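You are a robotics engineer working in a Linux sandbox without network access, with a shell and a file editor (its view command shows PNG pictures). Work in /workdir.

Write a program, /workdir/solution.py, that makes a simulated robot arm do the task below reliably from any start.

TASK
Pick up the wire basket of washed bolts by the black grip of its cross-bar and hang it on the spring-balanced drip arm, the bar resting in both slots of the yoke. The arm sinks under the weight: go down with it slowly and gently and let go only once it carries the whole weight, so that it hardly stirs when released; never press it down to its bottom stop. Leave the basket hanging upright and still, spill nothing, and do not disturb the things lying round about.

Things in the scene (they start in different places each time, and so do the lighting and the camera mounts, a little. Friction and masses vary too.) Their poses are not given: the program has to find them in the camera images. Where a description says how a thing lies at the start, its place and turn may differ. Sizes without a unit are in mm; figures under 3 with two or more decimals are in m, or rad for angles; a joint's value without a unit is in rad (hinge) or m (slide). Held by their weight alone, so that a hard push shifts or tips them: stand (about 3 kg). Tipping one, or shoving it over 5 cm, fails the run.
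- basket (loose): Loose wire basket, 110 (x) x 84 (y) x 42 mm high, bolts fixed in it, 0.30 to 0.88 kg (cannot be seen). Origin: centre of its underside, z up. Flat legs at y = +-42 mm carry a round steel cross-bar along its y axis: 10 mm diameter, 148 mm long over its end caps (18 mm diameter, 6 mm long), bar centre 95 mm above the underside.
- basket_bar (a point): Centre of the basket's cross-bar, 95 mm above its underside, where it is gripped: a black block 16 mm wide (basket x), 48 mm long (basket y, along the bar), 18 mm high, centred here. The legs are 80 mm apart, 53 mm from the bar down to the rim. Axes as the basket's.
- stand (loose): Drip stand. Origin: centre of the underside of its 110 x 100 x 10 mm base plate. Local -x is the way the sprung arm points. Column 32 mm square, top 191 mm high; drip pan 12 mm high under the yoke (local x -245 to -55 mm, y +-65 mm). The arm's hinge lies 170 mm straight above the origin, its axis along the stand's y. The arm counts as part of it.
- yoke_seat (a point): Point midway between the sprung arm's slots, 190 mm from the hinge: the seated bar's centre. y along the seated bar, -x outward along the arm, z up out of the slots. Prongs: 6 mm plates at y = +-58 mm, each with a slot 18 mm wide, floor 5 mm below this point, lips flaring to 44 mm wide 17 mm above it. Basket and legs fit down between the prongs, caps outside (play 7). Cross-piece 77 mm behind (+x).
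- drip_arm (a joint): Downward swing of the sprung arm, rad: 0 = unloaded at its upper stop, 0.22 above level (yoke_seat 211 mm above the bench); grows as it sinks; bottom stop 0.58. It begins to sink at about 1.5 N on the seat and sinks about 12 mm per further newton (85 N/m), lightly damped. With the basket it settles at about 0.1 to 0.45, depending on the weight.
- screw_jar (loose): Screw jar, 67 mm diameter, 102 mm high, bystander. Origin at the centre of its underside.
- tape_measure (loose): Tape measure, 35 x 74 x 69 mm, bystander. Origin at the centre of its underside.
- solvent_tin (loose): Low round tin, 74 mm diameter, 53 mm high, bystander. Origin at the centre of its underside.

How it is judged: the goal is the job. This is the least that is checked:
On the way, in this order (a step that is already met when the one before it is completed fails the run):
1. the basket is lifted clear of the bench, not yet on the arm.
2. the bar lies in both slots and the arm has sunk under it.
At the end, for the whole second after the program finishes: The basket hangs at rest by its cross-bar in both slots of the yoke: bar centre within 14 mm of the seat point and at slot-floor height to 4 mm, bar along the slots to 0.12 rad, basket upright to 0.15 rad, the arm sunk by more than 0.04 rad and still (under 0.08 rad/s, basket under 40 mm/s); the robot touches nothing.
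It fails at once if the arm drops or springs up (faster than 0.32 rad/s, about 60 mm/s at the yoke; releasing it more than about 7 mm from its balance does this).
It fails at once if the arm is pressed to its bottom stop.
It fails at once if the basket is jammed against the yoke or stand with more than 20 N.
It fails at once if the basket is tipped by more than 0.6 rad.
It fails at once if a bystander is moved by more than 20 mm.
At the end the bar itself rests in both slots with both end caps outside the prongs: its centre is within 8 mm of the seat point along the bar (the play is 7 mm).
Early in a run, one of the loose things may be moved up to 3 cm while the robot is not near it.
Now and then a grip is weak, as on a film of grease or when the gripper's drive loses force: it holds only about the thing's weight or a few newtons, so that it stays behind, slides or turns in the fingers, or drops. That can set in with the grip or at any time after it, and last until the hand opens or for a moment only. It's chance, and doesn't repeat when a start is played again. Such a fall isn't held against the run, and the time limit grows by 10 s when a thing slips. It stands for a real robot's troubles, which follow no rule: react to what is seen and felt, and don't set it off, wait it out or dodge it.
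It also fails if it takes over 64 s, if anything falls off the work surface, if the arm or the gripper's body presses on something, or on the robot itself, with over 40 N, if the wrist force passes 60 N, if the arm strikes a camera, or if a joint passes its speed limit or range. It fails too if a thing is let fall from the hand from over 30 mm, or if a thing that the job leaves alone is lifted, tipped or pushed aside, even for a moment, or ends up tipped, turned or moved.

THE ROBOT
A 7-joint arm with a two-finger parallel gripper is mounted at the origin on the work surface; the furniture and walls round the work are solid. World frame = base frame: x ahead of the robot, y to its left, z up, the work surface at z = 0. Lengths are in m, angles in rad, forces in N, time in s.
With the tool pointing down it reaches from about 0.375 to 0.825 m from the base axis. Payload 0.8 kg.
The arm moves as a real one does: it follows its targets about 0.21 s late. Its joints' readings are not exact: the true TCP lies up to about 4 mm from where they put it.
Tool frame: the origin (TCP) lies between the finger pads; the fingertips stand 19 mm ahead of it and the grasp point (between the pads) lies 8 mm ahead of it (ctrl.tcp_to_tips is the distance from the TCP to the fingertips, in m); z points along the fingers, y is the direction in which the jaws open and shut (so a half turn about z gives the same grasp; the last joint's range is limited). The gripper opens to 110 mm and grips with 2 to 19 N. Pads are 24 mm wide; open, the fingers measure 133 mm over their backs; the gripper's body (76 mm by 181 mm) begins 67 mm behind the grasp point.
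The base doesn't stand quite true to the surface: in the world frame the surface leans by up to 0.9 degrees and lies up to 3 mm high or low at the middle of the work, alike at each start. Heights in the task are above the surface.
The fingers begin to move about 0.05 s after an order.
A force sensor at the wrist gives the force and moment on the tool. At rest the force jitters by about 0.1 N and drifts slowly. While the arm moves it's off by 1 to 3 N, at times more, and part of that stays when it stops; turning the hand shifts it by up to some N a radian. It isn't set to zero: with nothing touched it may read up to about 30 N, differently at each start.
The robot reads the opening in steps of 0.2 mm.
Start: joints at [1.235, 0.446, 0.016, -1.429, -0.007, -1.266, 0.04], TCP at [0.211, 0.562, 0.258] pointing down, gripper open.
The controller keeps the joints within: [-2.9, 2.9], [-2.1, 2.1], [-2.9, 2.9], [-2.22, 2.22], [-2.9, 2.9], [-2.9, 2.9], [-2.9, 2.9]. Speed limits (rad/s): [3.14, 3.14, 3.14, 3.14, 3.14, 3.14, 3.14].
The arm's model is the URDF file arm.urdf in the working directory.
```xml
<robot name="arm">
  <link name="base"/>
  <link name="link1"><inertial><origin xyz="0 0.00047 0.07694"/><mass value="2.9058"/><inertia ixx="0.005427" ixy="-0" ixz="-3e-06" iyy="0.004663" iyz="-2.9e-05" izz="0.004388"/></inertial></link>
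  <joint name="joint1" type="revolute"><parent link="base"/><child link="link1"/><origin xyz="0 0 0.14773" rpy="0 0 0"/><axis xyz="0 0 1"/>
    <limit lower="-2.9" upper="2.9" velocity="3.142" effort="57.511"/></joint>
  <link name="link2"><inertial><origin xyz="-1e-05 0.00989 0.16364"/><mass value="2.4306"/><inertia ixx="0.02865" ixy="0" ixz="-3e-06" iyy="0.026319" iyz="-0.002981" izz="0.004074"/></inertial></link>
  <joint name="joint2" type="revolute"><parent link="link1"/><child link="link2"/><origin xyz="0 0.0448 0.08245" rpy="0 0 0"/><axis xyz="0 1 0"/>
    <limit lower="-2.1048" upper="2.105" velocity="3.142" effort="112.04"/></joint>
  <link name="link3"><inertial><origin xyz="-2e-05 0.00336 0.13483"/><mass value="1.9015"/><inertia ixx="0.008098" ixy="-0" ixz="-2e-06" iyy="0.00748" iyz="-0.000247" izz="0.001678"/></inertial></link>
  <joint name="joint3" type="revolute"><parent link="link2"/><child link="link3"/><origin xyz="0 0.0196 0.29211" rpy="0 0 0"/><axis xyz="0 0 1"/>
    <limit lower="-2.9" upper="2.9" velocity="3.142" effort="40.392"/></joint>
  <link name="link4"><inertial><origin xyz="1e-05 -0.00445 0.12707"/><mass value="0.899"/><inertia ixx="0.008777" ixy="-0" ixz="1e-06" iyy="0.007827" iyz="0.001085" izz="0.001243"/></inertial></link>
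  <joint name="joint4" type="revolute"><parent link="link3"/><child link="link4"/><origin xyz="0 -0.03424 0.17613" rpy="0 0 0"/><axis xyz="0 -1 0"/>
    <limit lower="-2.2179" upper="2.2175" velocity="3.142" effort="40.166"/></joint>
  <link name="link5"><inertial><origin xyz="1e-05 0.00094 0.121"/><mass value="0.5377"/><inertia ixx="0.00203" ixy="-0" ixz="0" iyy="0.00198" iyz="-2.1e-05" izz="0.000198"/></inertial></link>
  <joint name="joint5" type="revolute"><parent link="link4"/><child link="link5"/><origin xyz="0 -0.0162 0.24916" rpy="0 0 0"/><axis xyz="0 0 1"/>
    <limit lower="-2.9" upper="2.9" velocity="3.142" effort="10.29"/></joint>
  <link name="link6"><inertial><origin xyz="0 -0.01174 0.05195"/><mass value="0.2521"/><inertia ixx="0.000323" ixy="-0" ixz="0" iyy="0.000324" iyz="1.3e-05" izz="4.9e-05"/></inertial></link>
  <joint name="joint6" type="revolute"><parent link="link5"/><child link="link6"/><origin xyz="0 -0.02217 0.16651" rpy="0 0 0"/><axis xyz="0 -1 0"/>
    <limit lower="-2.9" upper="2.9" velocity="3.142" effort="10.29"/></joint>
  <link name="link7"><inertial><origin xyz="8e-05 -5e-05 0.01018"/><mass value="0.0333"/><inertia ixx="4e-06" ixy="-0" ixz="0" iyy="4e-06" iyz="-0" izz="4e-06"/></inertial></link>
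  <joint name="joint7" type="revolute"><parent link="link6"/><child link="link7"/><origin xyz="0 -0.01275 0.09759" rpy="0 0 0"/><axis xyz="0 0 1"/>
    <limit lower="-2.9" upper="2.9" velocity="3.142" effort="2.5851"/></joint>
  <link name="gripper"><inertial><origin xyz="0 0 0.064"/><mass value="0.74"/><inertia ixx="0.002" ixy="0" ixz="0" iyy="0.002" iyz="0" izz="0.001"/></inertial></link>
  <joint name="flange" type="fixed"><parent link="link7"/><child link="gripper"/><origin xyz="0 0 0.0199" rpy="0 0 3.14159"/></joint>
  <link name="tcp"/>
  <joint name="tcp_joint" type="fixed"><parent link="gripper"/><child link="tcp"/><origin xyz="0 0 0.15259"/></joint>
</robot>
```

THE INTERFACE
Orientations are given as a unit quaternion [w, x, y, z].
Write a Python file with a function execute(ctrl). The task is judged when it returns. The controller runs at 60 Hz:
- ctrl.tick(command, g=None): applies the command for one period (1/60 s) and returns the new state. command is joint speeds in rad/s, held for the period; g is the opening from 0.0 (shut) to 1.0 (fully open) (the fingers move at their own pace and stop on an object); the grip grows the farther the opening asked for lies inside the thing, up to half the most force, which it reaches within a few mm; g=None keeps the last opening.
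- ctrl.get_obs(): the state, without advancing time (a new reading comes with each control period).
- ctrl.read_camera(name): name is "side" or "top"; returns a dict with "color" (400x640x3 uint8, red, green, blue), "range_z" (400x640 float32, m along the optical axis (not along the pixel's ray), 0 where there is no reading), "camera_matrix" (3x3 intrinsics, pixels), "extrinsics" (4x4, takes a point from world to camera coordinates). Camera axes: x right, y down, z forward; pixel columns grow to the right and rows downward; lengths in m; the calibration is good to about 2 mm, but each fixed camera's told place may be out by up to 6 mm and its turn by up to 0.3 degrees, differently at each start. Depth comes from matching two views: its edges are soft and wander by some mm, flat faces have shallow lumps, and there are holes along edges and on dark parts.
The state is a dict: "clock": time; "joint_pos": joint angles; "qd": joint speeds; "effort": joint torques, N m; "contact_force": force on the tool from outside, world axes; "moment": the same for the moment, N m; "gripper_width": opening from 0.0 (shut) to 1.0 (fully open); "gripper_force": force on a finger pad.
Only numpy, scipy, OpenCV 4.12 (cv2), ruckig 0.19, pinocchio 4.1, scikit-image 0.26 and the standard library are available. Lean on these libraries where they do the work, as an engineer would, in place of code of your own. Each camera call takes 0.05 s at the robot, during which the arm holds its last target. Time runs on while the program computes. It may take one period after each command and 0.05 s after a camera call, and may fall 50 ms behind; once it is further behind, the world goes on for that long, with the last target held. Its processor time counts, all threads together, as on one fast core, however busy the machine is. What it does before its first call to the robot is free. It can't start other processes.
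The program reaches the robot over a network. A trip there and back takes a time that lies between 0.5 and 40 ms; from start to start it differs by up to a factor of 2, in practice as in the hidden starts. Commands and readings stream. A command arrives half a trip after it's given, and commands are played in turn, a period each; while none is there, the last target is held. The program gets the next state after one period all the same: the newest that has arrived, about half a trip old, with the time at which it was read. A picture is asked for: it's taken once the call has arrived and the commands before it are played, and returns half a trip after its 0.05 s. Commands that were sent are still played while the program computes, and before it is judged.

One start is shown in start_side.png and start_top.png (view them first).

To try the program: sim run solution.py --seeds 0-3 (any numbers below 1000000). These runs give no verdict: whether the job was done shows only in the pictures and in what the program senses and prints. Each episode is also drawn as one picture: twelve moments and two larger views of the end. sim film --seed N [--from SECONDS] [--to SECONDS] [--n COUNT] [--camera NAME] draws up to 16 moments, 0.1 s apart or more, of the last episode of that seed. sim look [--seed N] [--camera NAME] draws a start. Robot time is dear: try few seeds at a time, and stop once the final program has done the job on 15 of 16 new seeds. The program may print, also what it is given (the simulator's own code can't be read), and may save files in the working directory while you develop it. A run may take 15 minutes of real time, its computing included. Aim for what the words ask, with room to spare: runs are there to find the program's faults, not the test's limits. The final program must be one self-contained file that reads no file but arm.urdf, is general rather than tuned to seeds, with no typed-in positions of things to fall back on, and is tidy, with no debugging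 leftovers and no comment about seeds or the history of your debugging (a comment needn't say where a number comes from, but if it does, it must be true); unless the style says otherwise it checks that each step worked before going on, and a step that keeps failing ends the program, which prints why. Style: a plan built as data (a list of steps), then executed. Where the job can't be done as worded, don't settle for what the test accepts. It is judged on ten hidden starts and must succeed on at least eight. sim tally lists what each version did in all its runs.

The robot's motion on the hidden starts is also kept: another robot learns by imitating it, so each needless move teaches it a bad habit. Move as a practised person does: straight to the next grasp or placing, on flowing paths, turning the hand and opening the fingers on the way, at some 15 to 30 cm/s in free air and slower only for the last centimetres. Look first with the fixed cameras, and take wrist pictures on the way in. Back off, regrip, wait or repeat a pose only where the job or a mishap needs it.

View /workdir/start_side.png

View /workdir/start_top.png

```bash
cd /workdir; ls -la; cat arm.urdf | head -60; sim --help; nproc; python3 -c "import matplotlib" 
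```

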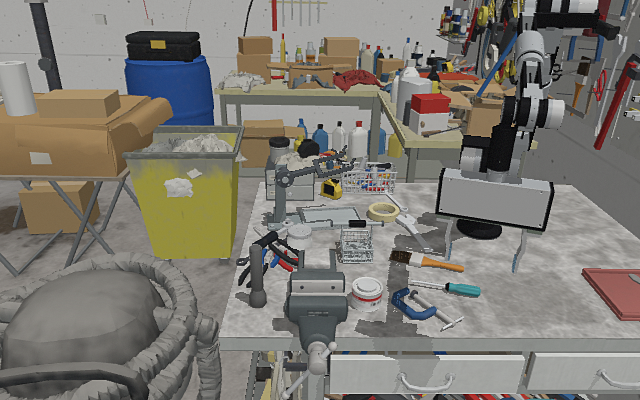

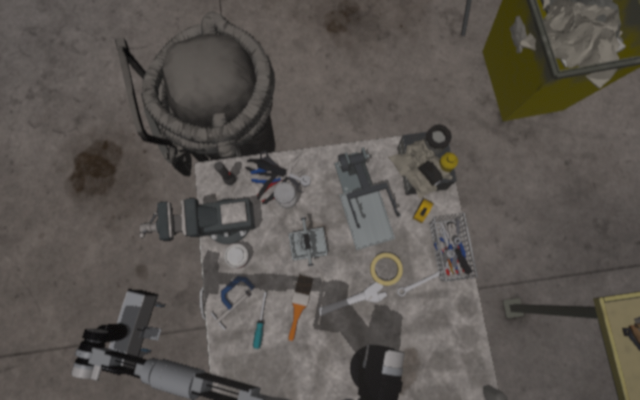

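```text
total 692
drwxr-xr-x  3 agent agent   4096 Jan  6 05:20 .
drwxr-xr-x 23 root  root    4096 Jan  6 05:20 ..
-rw-r--r--  1 agent agent   3439 Jan  1  1970 arm.urdf
drwxr-xr-x  2 agent agent   4096 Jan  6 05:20 pics
-rw-r--r--  1 agent agent 411236 Jan  1  1970 start_side.png
-rw-r--r--  1 agent agent 274758 Jan  1  1970 start_top.png
<robot name="arm">
  <link name="base"/>
  <link name="link1"><inertial><origin xyz="0 0.00047 0.07694"/><mass value="2.9058"/><inertia ixx="0.005427" ixy="-0" ixz="-3e-06" iyy="0.004663" iyz="-2.9e-05" izz="0.004388"/></inertial></link>
  <joint name="joint1" type="revolute"><parent link="base"/><child link="link1"/><origin xyz="0 0 0.14773" rpy="0 0 0"/><axis xyz="0 0 1"/>
    <limit lower="-2.9" upper="2.9" velocity="3.142" effort="57.511"/></joint>
  <link name="link2"><inertial><origin xyz="-1e-05 0.00989 0.16364"/><mass value="2.4306"/><inertia ixx="0.02865" ixy="0" ixz="-3e-06" iyy="0.026319" iyz="-0.002981" izz="0.004074"/></inertial></link>
  <joint name="joint2" type="revolute"><parent link="link1"/><child link="link2"/><origin xyz="0 0.0448 0.08245" rpy="0 0 0"/><axis xyz="0 1 0"/>
    <limit lower="-2.1048" upper="2.105" velocity="3.142" effort="112.04"/></joint>
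  <link name="link3"><inertial><origin xyz="-2e-05 0.00336 0.13483"/><mass value="1.9015"/><inertia ixx="0.008098" ixy="-0" ixz="-2e-06" iyy="0.00748" iyz="-0.000247" izz="0.001678"/></inertial></link>
  <joint name="joint3" type="revolute"><parent link="link2"/><child link="link3"/><origin xyz="0 0.0196 0.29211" rpy="0 0 0"/><axis xyz="0 0 1"/>
    <limit lower="-2.9" upper="2.9" velocity="3.142" effort="40.392"/></joint>
  <link name="link4"><inertial><origin xyz="1e-05 -0.00445 0.12707"/><mass value="0.899"/><inertia ixx="0.008777" ixy="-0" ixz="1e-06" iyy="0.007827" iyz="0.001085" izz="0.001243"/></inertial></link>
  <joint name="joint4" type="revolute"><parent link="link3"/><child link="link4"/><origin xyz="0 -0.03424 0.17613" rpy="0 0 0"/><axis xyz="0 -1 0"/>
    <limit lower="-2.2179" upper="2.2175" velocity="3.142" effort="40.166"/></joint>
  <link name="link5"><inertial><origin xyz="1e-05 0.00094 0.121"/><mass value="0.5377"/><inertia ixx="0.00203" ixy="-0" ixz="0" iyy="0.00198" iyz="-2.1e-05" izz="0.000198"/></inertial></link>
  <joint name="joint5" type="revolute"><parent link="link4"/><child link="link5"/><origin xyz="0 -0.0162 0.24916" rpy="0 0 0"/><axis xyz="0 0 1"/>
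    <limit lower="-2.9" upper="2.9" velocity="3.142" effort="10.29"/></joint>
  <link name="link6"><inertial><origin xyz="0 -0.01174 0.05195"/><mass value="0.2521"/><inertia ixx="0.000323" ixy="-0" ixz="0" iyy="0.000324" iyz="1.3e-05" izz="4.9e-05"/></inertial></link>
  <joint name="joint6" type="revolute"><parent link="link5"/><child link="link6"/><origin xyz="0 -0.02217 0.16651" rpy="0 0 0"/><axis xyz="0 -1 0"/>
    <limit lower="-2.9" upper="2.9" velocity="3.142" effort="10.29"/></joint>
  <link name="link7"><inertial><origin xyz="8e-05 -5e-05 0.01018"/><mass value="0.0333"/><inertia ixx="4e-06" ixy="-0" ixz="0" iyy="4e-06" iyz="-0" izz="4e-06"/></inertial></link>
  <joint name="joint7" type="revolute"><parent link="link6"/><child link="link7"/><origin xyz="0 -0.01275 0.09759" rpy="0 0 0"/><axis xyz="0 0 1"/>
    <limit lower="-2.9" upper="2.9" velocity="3.142" effort="2.5851"/></joint>
  <link name="gripper"><inertial><origin xyz="0 0 0.064"/><mass value="0.74"/><inertia ixx="0.002" ixy="0" ixz="0" iyy="0.002" iyz="0" izz="0.001"/></inertial></link>
  <joint name="flange" type="fixed"><parent link="link7"/><child link="gripper"/><origin xyz="0 0 0.0199" rpy="0 0 3.14159"/></joint>
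  <link name="tcp"/>
  <joint name="tcp_joint" type="fixed"><parent link="gripper"/><child link="tcp"/><origin xyz="0 0 0.15259"/></joint>
</robot>usage: sim [-h] {run,look,film,tally} ...

positional arguments:
  {run,look,film,tally}

options:
  -h, --help            show this help message and exit
4
Traceback (most recent call last):
  File "<string>", line 1, in <module>
    import matplotlib
ModuleNotFoundError: No module named 'matplotlib'
```

```bash
cd /workdir; sim run --help; sim look --help; sim film --help; mkdir -p dev data; cat > dev/cap.py <<'E'
import numpy as np, pickle, time, os
def execute(ctrl):
    o=ctrl.get_obs()
    d={'obs':o}
    for n in ('side','top'):
        d[n]=[ctrl.read_camera(n) for _ in range(3)]
    k=len([f for f in os.listdir('/workdir/data')])
    print(o, [a for a in dir(ctrl) if not a.startswith('_')], ctrl.tcp_to_tips, ctrl.get_obs()['clock'])
    fn='/workdir/data/cap_%d.pkl'%(time.time_ns()); pickle.dump(d,open(fn,'wb')); print(fn)
E
sim run dev/cap.py --seeds 0-7; ls data pics
```

```text
usage: sim run [-h] [--seeds SEEDS] [--film] program

positional arguments:
  program

options:
  -h, --help     show this help message and exit
  --seeds SEEDS
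  --film
usage: sim look [-h] [--seed SEED] [--camera CAMERA]

options:
  -h, --help       show this help message and exit
  --seed SEED
  --camera CAMERA
usage: sim film [-h] [--seed SEED] [--from START] [--to STOP] [--n N]
                [--camera CAMERA]

options:
  -h, --help       show this help message and exit
  --seed SEED
  --from START
  --to STOP
  --n N
  --camera CAMERA
seed 0: ran (1.84 s)
  peaks (forces smoothed over 0.04 s; joint_speed as a share of its limit): {'wrist_N': 0.01, 'joint_speed': 0.0}
  printed:
    {'clock': 0.0, 'joint_pos': array([ 1.23518155,  0.44684879,  0.01566184, -1.43008729, -0.00683218,
           -1.26619219,  0.04040417]), 'qd': array([-1.41321881e-03, -3.33732715e-04, -6.09759391e-04,  4.98390672e-04,
            3.16807415e-05,  1.48877418e-03,  5.93648599e-04]), 'effort': array([ 1.77504684e-01, -1.71030281e+01, -4.92955022e-01,  8.90658340e+00,
           -3.16595517e-01, -2.64245658e-02,  4.18064750e-03]), 'contact_force': array([  7.02116851,  13.76258317, -23.06941542]), 'moment': array([ 0.33390082, -0.41973245, -0.15105327]), 'gripper_force': 0.0, 'gripper_width': 1.0002002913328478} ['PlanningError', 'get_obs', 'read_camera', 'tcp_to_tips', 'tick'] 0.019 0.525
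    /workdir/data/cap_1799212874790507371.pkl
seed 1: ran (1.74 s)
  peaks (forces smoothed over 0.04 s; joint_speed as a share of its limit): {'wrist_N': 0.01, 'joint_speed': 0.0}
  printed:
    {'clock': 0.0, 'joint_pos': array([ 1.23518412,  0.44685115,  0.01565826, -1.43008984, -0.00683145,
           -1.26618539,  0.04039909]), 'qd': array([-0.00124209,  0.00010088,  0.001623  ,  0.0015108 ,  0.00017858,
            0.00060046,  0.00092893]), 'effort': array([ 1.78102539e-01, -1.70985795e+01, -4.90816412e-01,  8.91187898e+00,
           -3.12632751e-01, -2.47159873e-02,  4.11099420e-03]), 'contact_force': array([  2.12348984, -12.92926503,  -5.94360718]), 'moment': array([-0.14077006,  0.04022881, -0.15712633]), 'gripper_force': 0.0, 'gripper_width': 1.0002002913328478} ['PlanningError', 'get_obs', 'read_camera', 'tcp_to_tips', 'tick'] 0.019 0.4333
    /workdir/data/cap_1799212874944603551.pkl
seed 2: ran (1.84 s)
  peaks (forces smoothed over 0.04 s; joint_speed as a share of its limit): {'wrist_N': 0.01, 'joint_speed': 0.0}
  printed:
    {'clock': 0.0, 'joint_pos': array([ 1.23518757,  0.44685123,  0.01565991, -1.43008753, -0.00683424,
           -1.26618333,  0.0404008 ]), 'qd': array([ 4.86586387e-04,  5.67811662e-04,  1.06077881e-03, -3.54782888e-04,
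            3.41143151e-05,  3.32997067e-06,  5.67175269e-04]), 'effort': array([ 1.77424429e-01, -1.71026628e+01, -4.97465214e-01,  8.90653488e+00,
           -3.15376773e-01, -2.61226449e-02, -6.31229316e-04]), 'contact_force': array([ -0.52255952,  -5.08389649, -19.74671667]), 'moment': array([ 0.17834168,  0.27135798, -0.07611981]), 'gripper_force': 0.0, 'gripper_width': 1.0002002913328478} ['PlanningError', 'get_obs', 'read_camera', 'tcp_to_tips', 'tick'] 0.019 0.525
    /workdir/data/cap_1799212874834498732.pkl
seed 3: ran (1.75 s)
  peaks (forces smoothed over 0.04 s; joint_speed as a share of its limit): {'wrist_N': 0.01, 'joint_speed': 0.0}
  printed:
    {'clock': 0.0, 'joint_pos': array([ 1.23518508,  0.44685077,  0.01565735, -1.43008782, -0.00682799,
           -1.26618675,  0.04040161]), 'qd': array([-1.24285531e-04,  7.98781067e-04,  1.28501191e-04, -8.23040114e-05,
           -5.32864989e-04, -9.99912485e-04,  4.14561280e-04]), 'effort': array([ 1.81940929e-01, -1.71007631e+01, -4.95142643e-01,  8.90247217e+00,
           -3.15492429e-01, -2.35405591e-02,  5.03943847e-03]), 'contact_force': array([ 6.43794395, -0.13937382,  0.37955642]), 'moment': array([-0.00192918, -0.08793118, -0.05086074]), 'gripper_force': 0.0, 'gripper_width': 1.0002002913328478} ['PlanningError', 'get_obs', 'read_camera', 'tcp_to_tips', 'tick'] 0.019 0.4417
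    /workdir/data/cap_1799212875130168414.pkl
seed 4: ran (1.73 s)
  peaks (forces smoothed over 0.04 s; joint_speed as a share of its limit): {'wrist_N': 0.01, 'joint_speed': 0.0}
  printed:
    {'clock': 0.0, 'joint_pos': array([ 1.23518472,  0.44685125,  0.01565919, -1.43008576, -0.00683092,
           -1.26618692,  0.04039604]), 'qd': array([-5.81296728e-04, -3.68747300e-04, -1.77816812e-04,  7.74393882e-04,
           -8.40255389e-05, -5.22276107e-04,  4.11526986e-04]), 'effort': array([ 1.79020891e-01, -1.71062631e+01, -4.96768310e-01,  8.90735070e+00,
           -3.17516157e-01, -2.02661382e-02, -1.70890492e-03]), 'contact_force': array([-15.893889  ,  -1.22609504,  -4.86700464]), 'moment': array([ 0.02822053,  0.48962868, -0.17016582]), 'gripper_force': 0.0, 'gripper_width': 1.0002002913328478} ['PlanningError', 'get_obs', 'read_camera', 'tcp_to_tips', 'tick'] 0.019 0.425
    /workdir/data/cap_1799212883634765477.pkl
seed 5: ran (1.76 s)
  peaks (forces smoothed over 0.04 s; joint_speed as a share of its limit): {'wrist_N': 0.01, 'joint_speed': 0.0}
  printed:
    {'clock': 0.0, 'joint_pos': array([ 1.23518528,  0.44684853,  0.01565852, -1.43009173, -0.00683043,
           -1.26619015,  0.04039526]), 'qd': array([-8.16942565e-04, -8.86433444e-04,  7.15322954e-04,  4.80147337e-04,
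           -1.70187845e-05, -1.76384834e-03, -2.66988093e-04]), 'effort': array([ 1.80876395e-01, -1.71073436e+01, -4.92691087e-01,  8.90042450e+00,
           -3.18318920e-01, -2.72274504e-02,  5.99605864e-03]), 'contact_force': array([  3.26077062, -16.22809766,  -3.13279455]), 'moment': array([-0.96572004, -0.32141814,  0.67748663]), 'gripper_force': 0.0, 'gripper_width': 1.0002002913328478} ['PlanningError', 'get_obs', 'read_camera', 'tcp_to_tips', 'tick'] 0.019 0.45
    /workdir/data/cap_1799212883809573052.pkl
seed 6: ran (1.77 s)
  peaks (forces smoothed over 0.04 s; joint_speed as a share of its limit): {'wrist_N': 0.01, 'joint_speed': 0.0}
  printed:
    {'clock': 0.0, 'joint_pos': array([ 1.23518132,  0.44684811,  0.01565843, -1.43008892, -0.0068351 ,
           -1.26618378,  0.0403997 ]), 'qd': array([-1.65785812e-04, -4.60362107e-04, -1.40029565e-05,  8.60956825e-04,
           -2.94674188e-04, -5.93775291e-04,  5.22354602e-04]), 'effort': array([ 1.82793529e-01, -1.70988100e+01, -4.92765170e-01,  8.90738144e+00,
           -3.20284648e-01, -2.38423458e-02,  1.00506031e-03]), 'contact_force': array([-7.29466427, 18.2295355 ,  2.05142701]), 'moment': array([0.4786919 , 0.17927723, 0.10975318]), 'gripper_force': 0.0, 'gripper_width': 1.0002002913328478} ['PlanningError', 'get_obs', 'read_camera', 'tcp_to_tips', 'tick'] 0.019 0.4583
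    /workdir/data/cap_1799212883618047635.pkl
seed 7: ran (1.84 s)
  peaks (forces smoothed over 0.04 s; joint_speed as a share of its limit): {'wrist_N': 0.01, 'joint_speed': 0.0}
  printed:
    {'clock': 0.0, 'joint_pos': array([ 1.23518226,  0.44685134,  0.01565788, -1.43009272, -0.00683089,
           -1.26618932,  0.04039957]), 'qd': array([-1.89958881e-04,  2.53667585e-04,  1.31982695e-03, -1.72306820e-04,
           -1.01615534e-04,  1.69989948e-04, -2.67170907e-05]), 'effort': array([ 1.86632793e-01, -1.71057475e+01, -5.00163898e-01,  8.91149816e+00,
           -3.17843244e-01, -3.12072767e-02,  4.50761103e-03]), 'contact_force': array([  3.8144359 , -12.81881201,   1.4513107 ]), 'moment': array([-0.28221625, -0.07723056,  0.0201967 ]), 'gripper_force': 0.0, 'gripper_width': 1.0002002913328478} ['PlanningError', 'get_obs', 'read_camera', 'tcp_to_tips', 'tick'] 0.019 0.525
    /workdir/data/cap_1799212884955389581.pkl
8 run
data:
cap_1799212874790507371.pkl
cap_1799212874834498732.pkl
cap_1799212874944603551.pkl
cap_1799212875130168414.pkl
cap_1799212883618047635.pkl
cap_1799212883634765477.pkl
cap_1799212883809573052.pkl
cap_1799212884955389581.pkl

pics:
```

```bash
cd /workdir/data; i=0; for p in 874790507371:0 874944603551:1 874834498732:2 875130168414:3 883634765477:4 883809573052:5 883618047635:6 884955389581:7; do mv cap_1799212${p%:*}.pkl s${p#*:}.pkl; done; cd ..; cat > dev/view.py <<'E'
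import numpy as np,pickle,cv2
np.set_printoptions(precision=4,suppress=True)
def cloud(c):
    K=c['camera_matrix'];z=c['range_z'];v,u=np.mgrid[:400,:640]
    P=np.stack([(u-K[0,2])/K[0,0]*z,(v-K[1,2])/K[1,1]*z,z],-1)
    T=np.linalg.inv(c['extrinsics']);return P@T[:3,:3].T+T[:3,3]
if __name__=='__main__':
  for cam,(y0,y1,x0,x1) in (('top',(120,320,240,480)),('side',(120,320,230,470))):
    rows=[]
    for s in range(8):
        d=pickle.load(open(f'data/s{s}.pkl','rb'));c=d[cam][0]
        if s<3: print(c['camera_matrix'],np.linalg.inv(c['extrinsics']))
        P=cloud(c);h=cv2.applyColorMap(np.clip((P[...,2]+.02)/.27*255,0,255).astype('u1'),cv2.COLORMAP_TURBO);h[c['range_z']==0]=0
        rows.append(np.hstack([cv2.resize(a[y0:y1,x0:x1],None,fx=2,fy=2,interpolation=cv2.INTER_NEAREST) for a in (c['color'][...,::-1],h)]))
    cv2.imwrite(f'pics/{cam}.png',np.vstack([np.hstack(rows[i:i+2]) for i in range(0,8,2)]))
E
python3 dev/view.py
```

View /workdir/pics/top.png

View /workdir/pics/side.png

```text
[[442.8113   0.     328.4649]
 [  0.     442.8113 202.9979]
 [  0.       0.       1.    ]] [[-0.0042 -0.9741  0.226   0.2202]
 [-1.      0.0053  0.0045  0.0917]
 [-0.0056 -0.226  -0.9741  1.4245]
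 [ 0.      0.      0.      1.    ]]
[[442.8113   0.     328.4649]
 [  0.     442.8113 202.9979]
 [  0.       0.       1.    ]] [[-0.019  -0.9792  0.2021  0.22  ]
 [-0.9998  0.0193 -0.0002  0.081 ]
 [-0.0037 -0.2021 -0.9794  1.42  ]
 [ 0.      0.      0.      1.    ]]
[[442.8113   0.     328.4649]
 [  0.     442.8113 202.9979]
 [  0.       0.       1.    ]] [[-0.0244 -0.975   0.2209  0.206 ]
 [-0.9996  0.0271  0.0092  0.0733]
 [-0.0149 -0.2206 -0.9753  1.4486]
 [ 0.      0.      0.      1.    ]]
[[464.8614   0.     322.6309]
 [  0.     464.8614 195.4517]
 [  0.       0.       1.    ]] [[-0.9997  0.0264  0.0005  0.4979]
 [ 0.0106  0.4197 -0.9076  1.2784]
 [-0.0241 -0.9073 -0.4198  0.7026]
 [ 0.      0.      0.      1.    ]]
[[464.8614   0.     322.6309]
 [  0.     464.8614 195.4517]
 [  0.       0.       1.    ]] [[-0.9995  0.0287 -0.015   0.5152]
 [ 0.026   0.4362 -0.8995  1.2832]
 [-0.0193 -0.8994 -0.4368  0.726 ]
 [ 0.      0.      0.      1.    ]]
[[464.8614   0.     322.6309]
 [  0.     464.8614 195.4517]
 [  0.       0.       1.    ]] [[-0.9993  0.0374  0.0012  0.5204]
 [ 0.0152  0.4345 -0.9006  1.2782]
 [-0.0342 -0.8999 -0.4347  0.7211]
 [ 0.      0.      0.      1.    ]]
```

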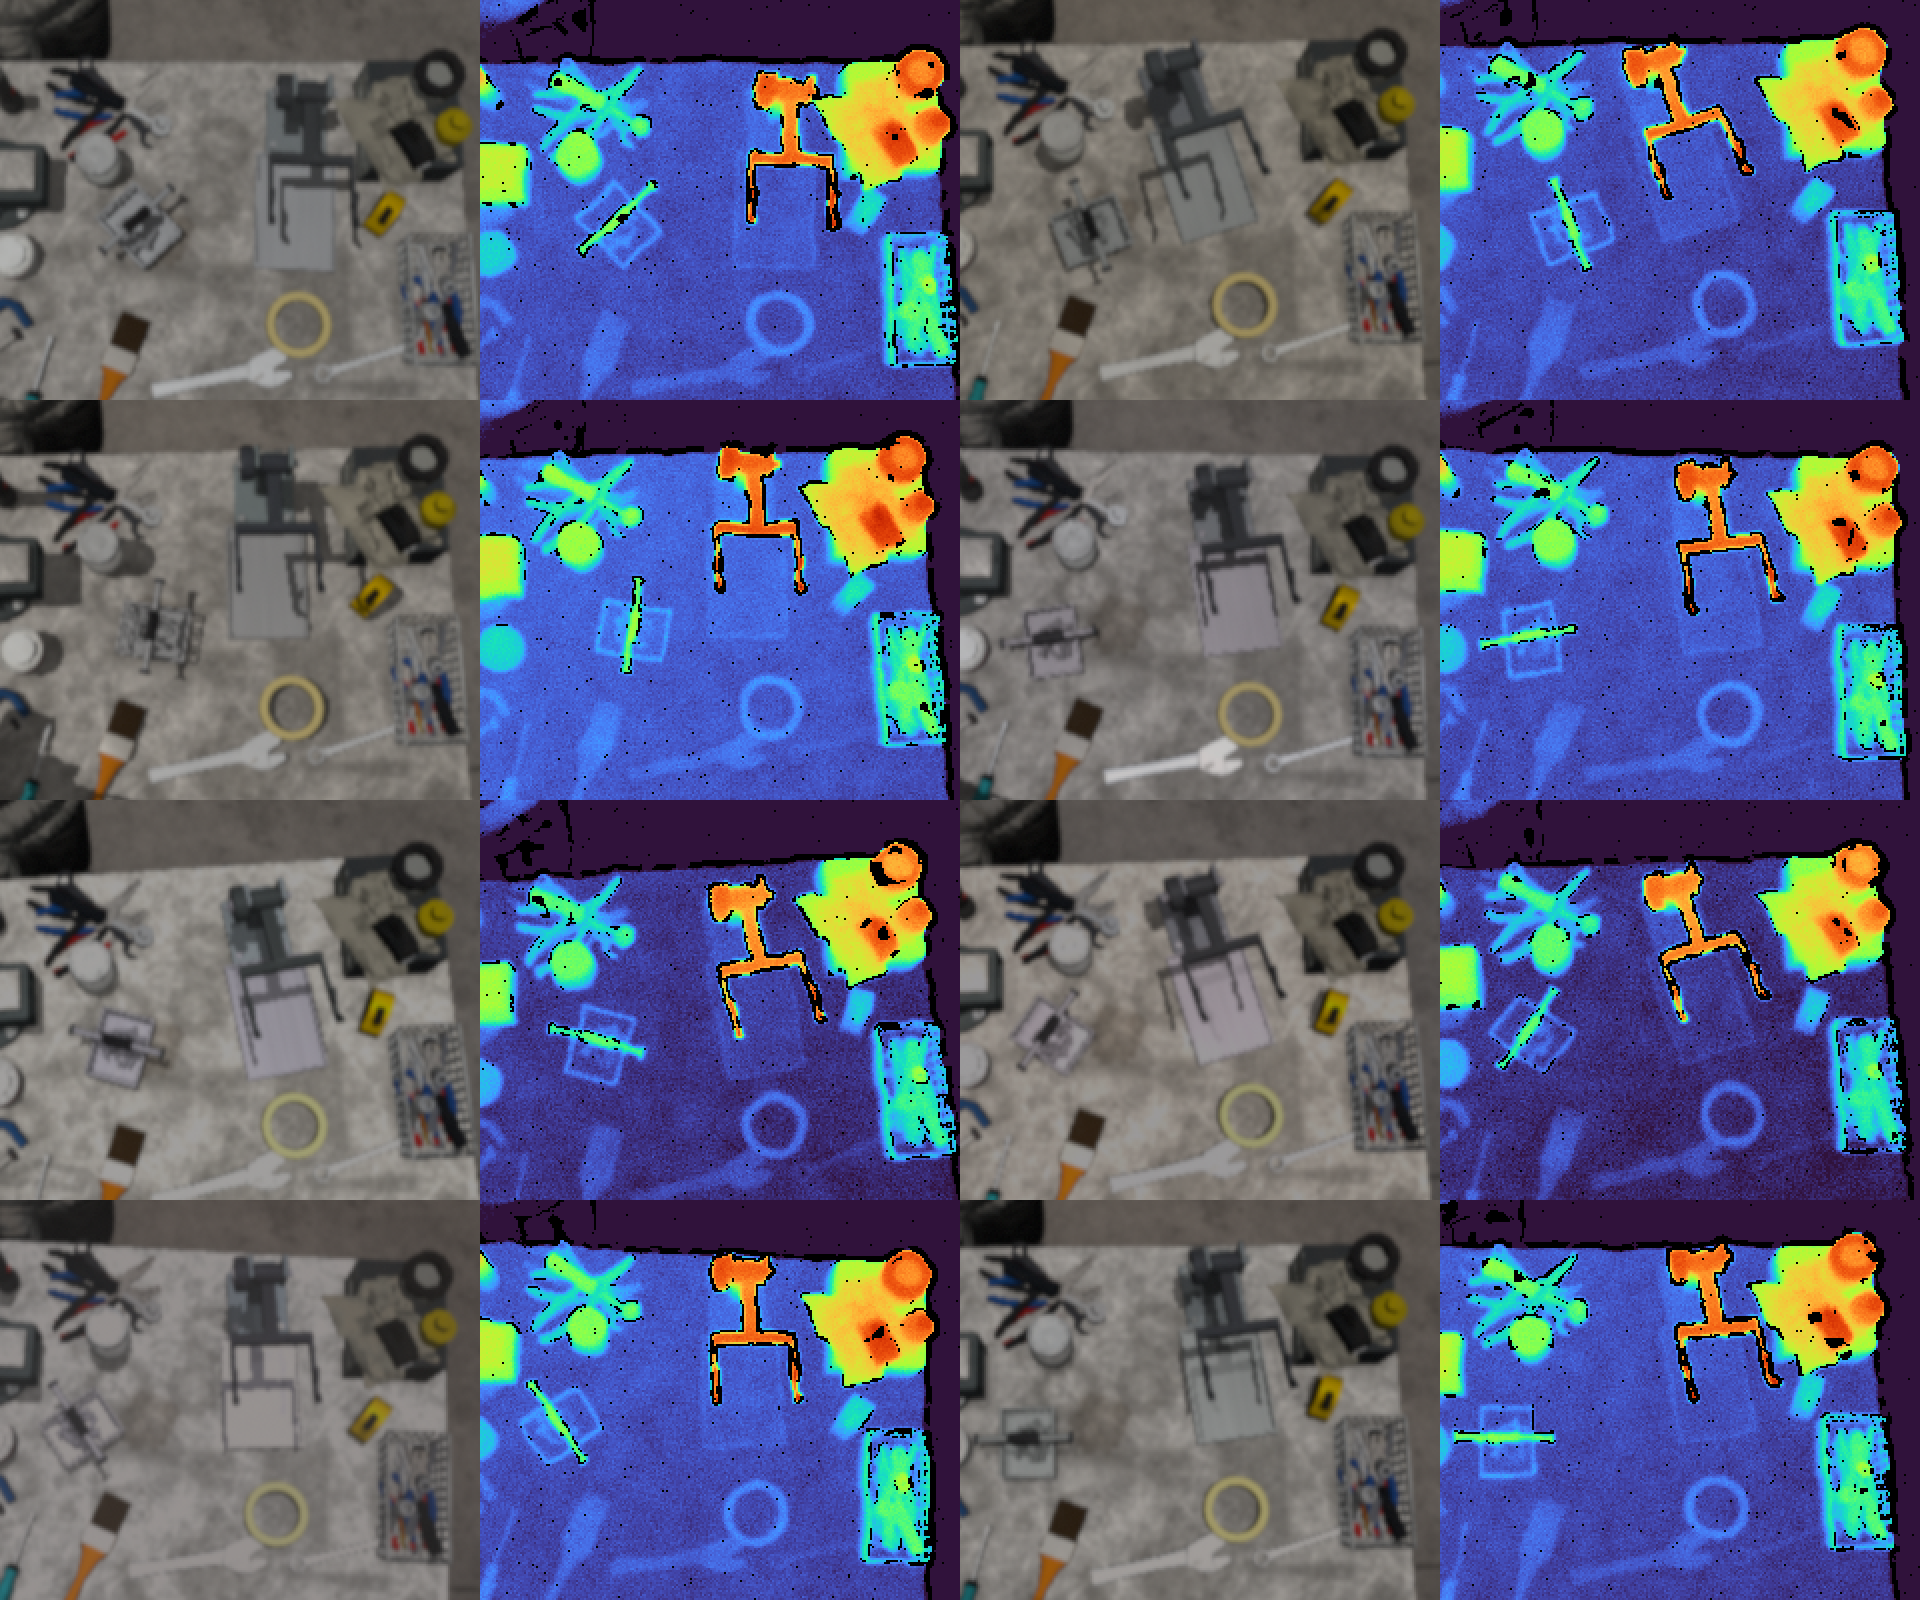

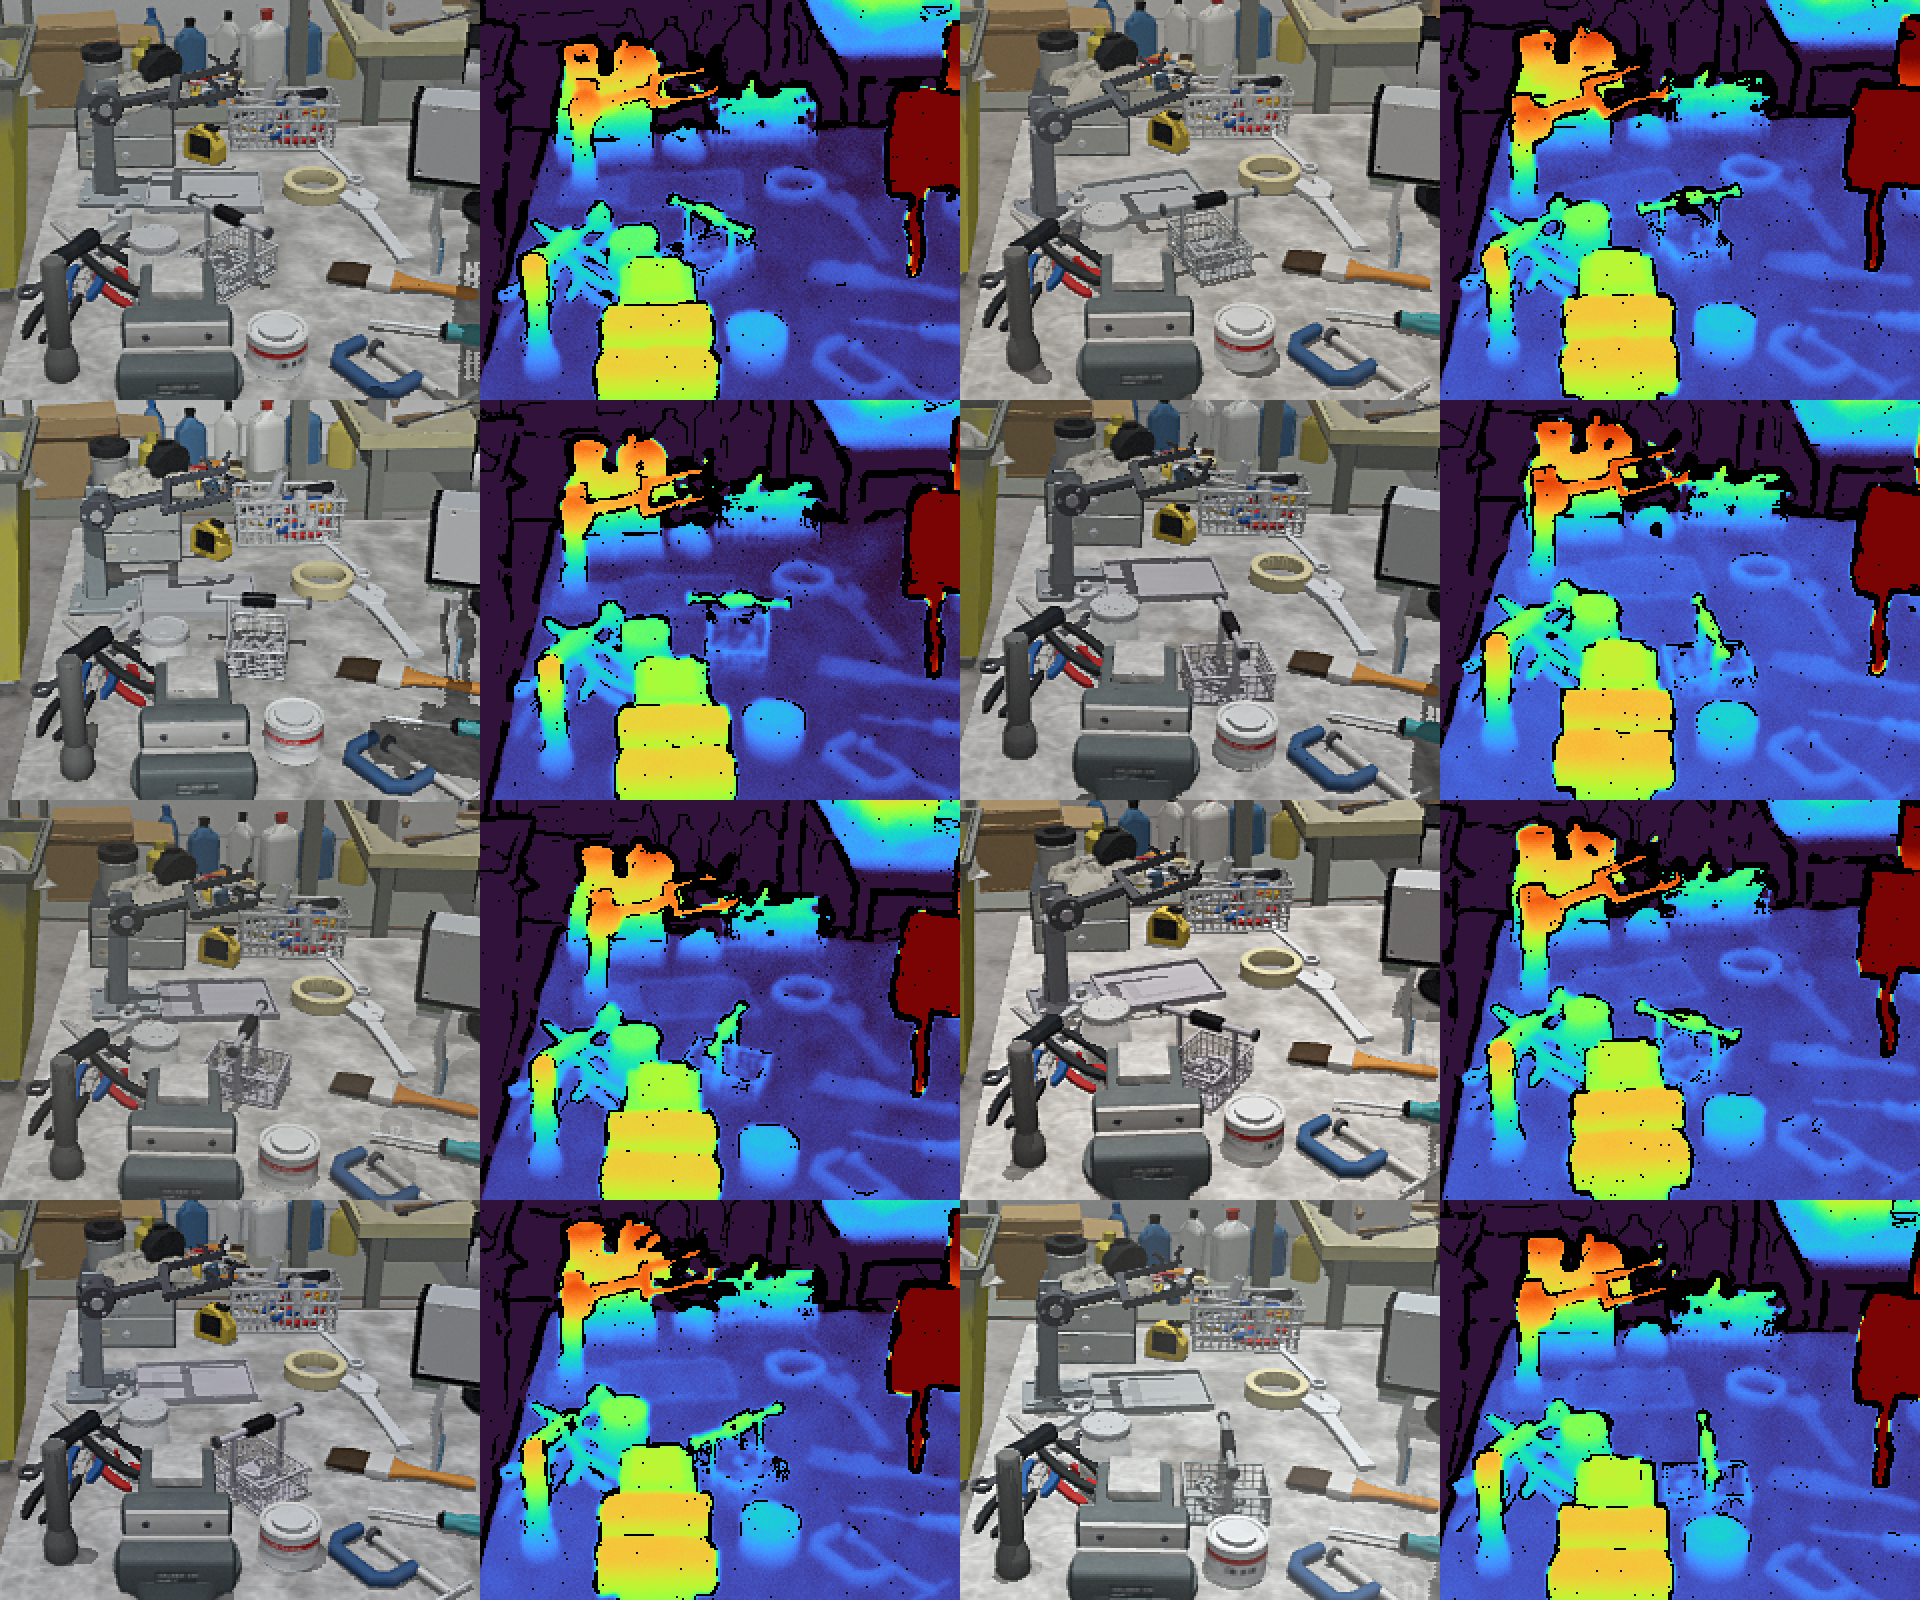

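```bash
cd /workdir; sim look --seed 2 --camera foo; sim look --seed 2; ls pics; cat > dev/v2.py <<'E'
import sys; sys.path.insert(0,'dev')
from view import *
for s in range(8):
  d=pickle.load(open(f'data/s{s}.pkl','rb'))
  for cam in ('top','side'):
    c=d[cam][0];P=cloud(c);m=(c['range_z']>0)&(abs(P[...,2])<.025)&(P[...,0]>.2)&(P[...,0]<.78)&(abs(P[...,1]-.1)<.4)
    Q=P[m];A=np.c_[Q[:,0]-.55,Q[:,1]-.1,np.ones(len(Q))];k=np.ones(len(Q),bool)
    for t in (.01,.006,.004,.004,.003,.003): w=np.linalg.lstsq(A[k],Q[k,2],rcond=None)[0];r=Q[:,2]-A@w;k=abs(r)<t
    dz=(d[cam][0]['range_z']-d[cam][1]['range_z'])[m]
    print(s,cam,w,r[abs(r)<.006].std(),dz[abs(dz)<.02].std()/1.414)
d=pickle.load(open('data/s2.pkl','rb'))
rows=[]
for cam,(y0,y1,x0,x1) in (('top',(135,265,290,420)),('side',(130,260,255,385))):
  r=[]
  for i in range(3):
    c=d[cam][i];P=cloud(c);h=cv2.applyColorMap(np.clip((P[...,2]+.02)/.27*255,0,255).astype('u1'),cv2.COLORMAP_TURBO);h[c['range_z']==0]=0
    r.append(cv2.resize((h if i else c['color'][...,::-1])[y0:y1,x0:x1],None,fx=5,fy=5,interpolation=cv2.INTER_NEAREST))
  rows.append(np.hstack(r))
cv2.imwrite('pics/a.png',np.vstack(rows))
E
python3 dev/v2.py
```

View /workdir/pics/a.png

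```text
picture: /workdir/pics/look_2.png
look_2.png
side.png
top.png
0 top [0.011  0.0048 0.0052] 0.0029044731725465255 0.0033724695
0 side [ 0.0072  0.0046 -0.0058] 0.002359287090992332 0.0034530852
1 top [0.0118 0.0097 0.0027] 0.0029241443534820323 0.0033277466
1 side [0.0118 0.0029 0.0025] 0.0024709133419150296 0.0033545468
2 top [0.0135 0.0072 0.0116] 0.0029218976595316764 0.003386904
2 side [ 0.0165  0.0069 -0.0051] 0.0024074295835461524 0.0034274023
3 top [0.0101 0.001  0.0051] 0.002920479164349675 0.003453975
3 side [ 0.0134 -0.0021  0.0088] 0.002517292177350681 0.0032530685
4 top [ 0.0082  0.0064 -0.0053] 0.0029373762984003767 0.0034915633
4 side [ 0.0112  0.0047 -0.0032] 0.002520184151369761 0.0035149362
5 top [ 0.0117  0.0058 -0.0073] 0.002959555904870299 0.0035519851
5 side [0.0113 0.006  0.0034] 0.0025112862319569373 0.0032979168
6 top [0.0158 0.0035 0.0053] 0.002947749378350216 0.0034756612
6 side [0.0142 0.0014 0.0035] 0.0025287822908417333 0.0035315435
7 top [0.0165 0.0068 0.004 ] 0.0028868365827100094 0.003319368
7 side [0.0143 0.0023 0.0045] 0.0025181459281365145 0.0033297653
refused: cameras: side, top
```

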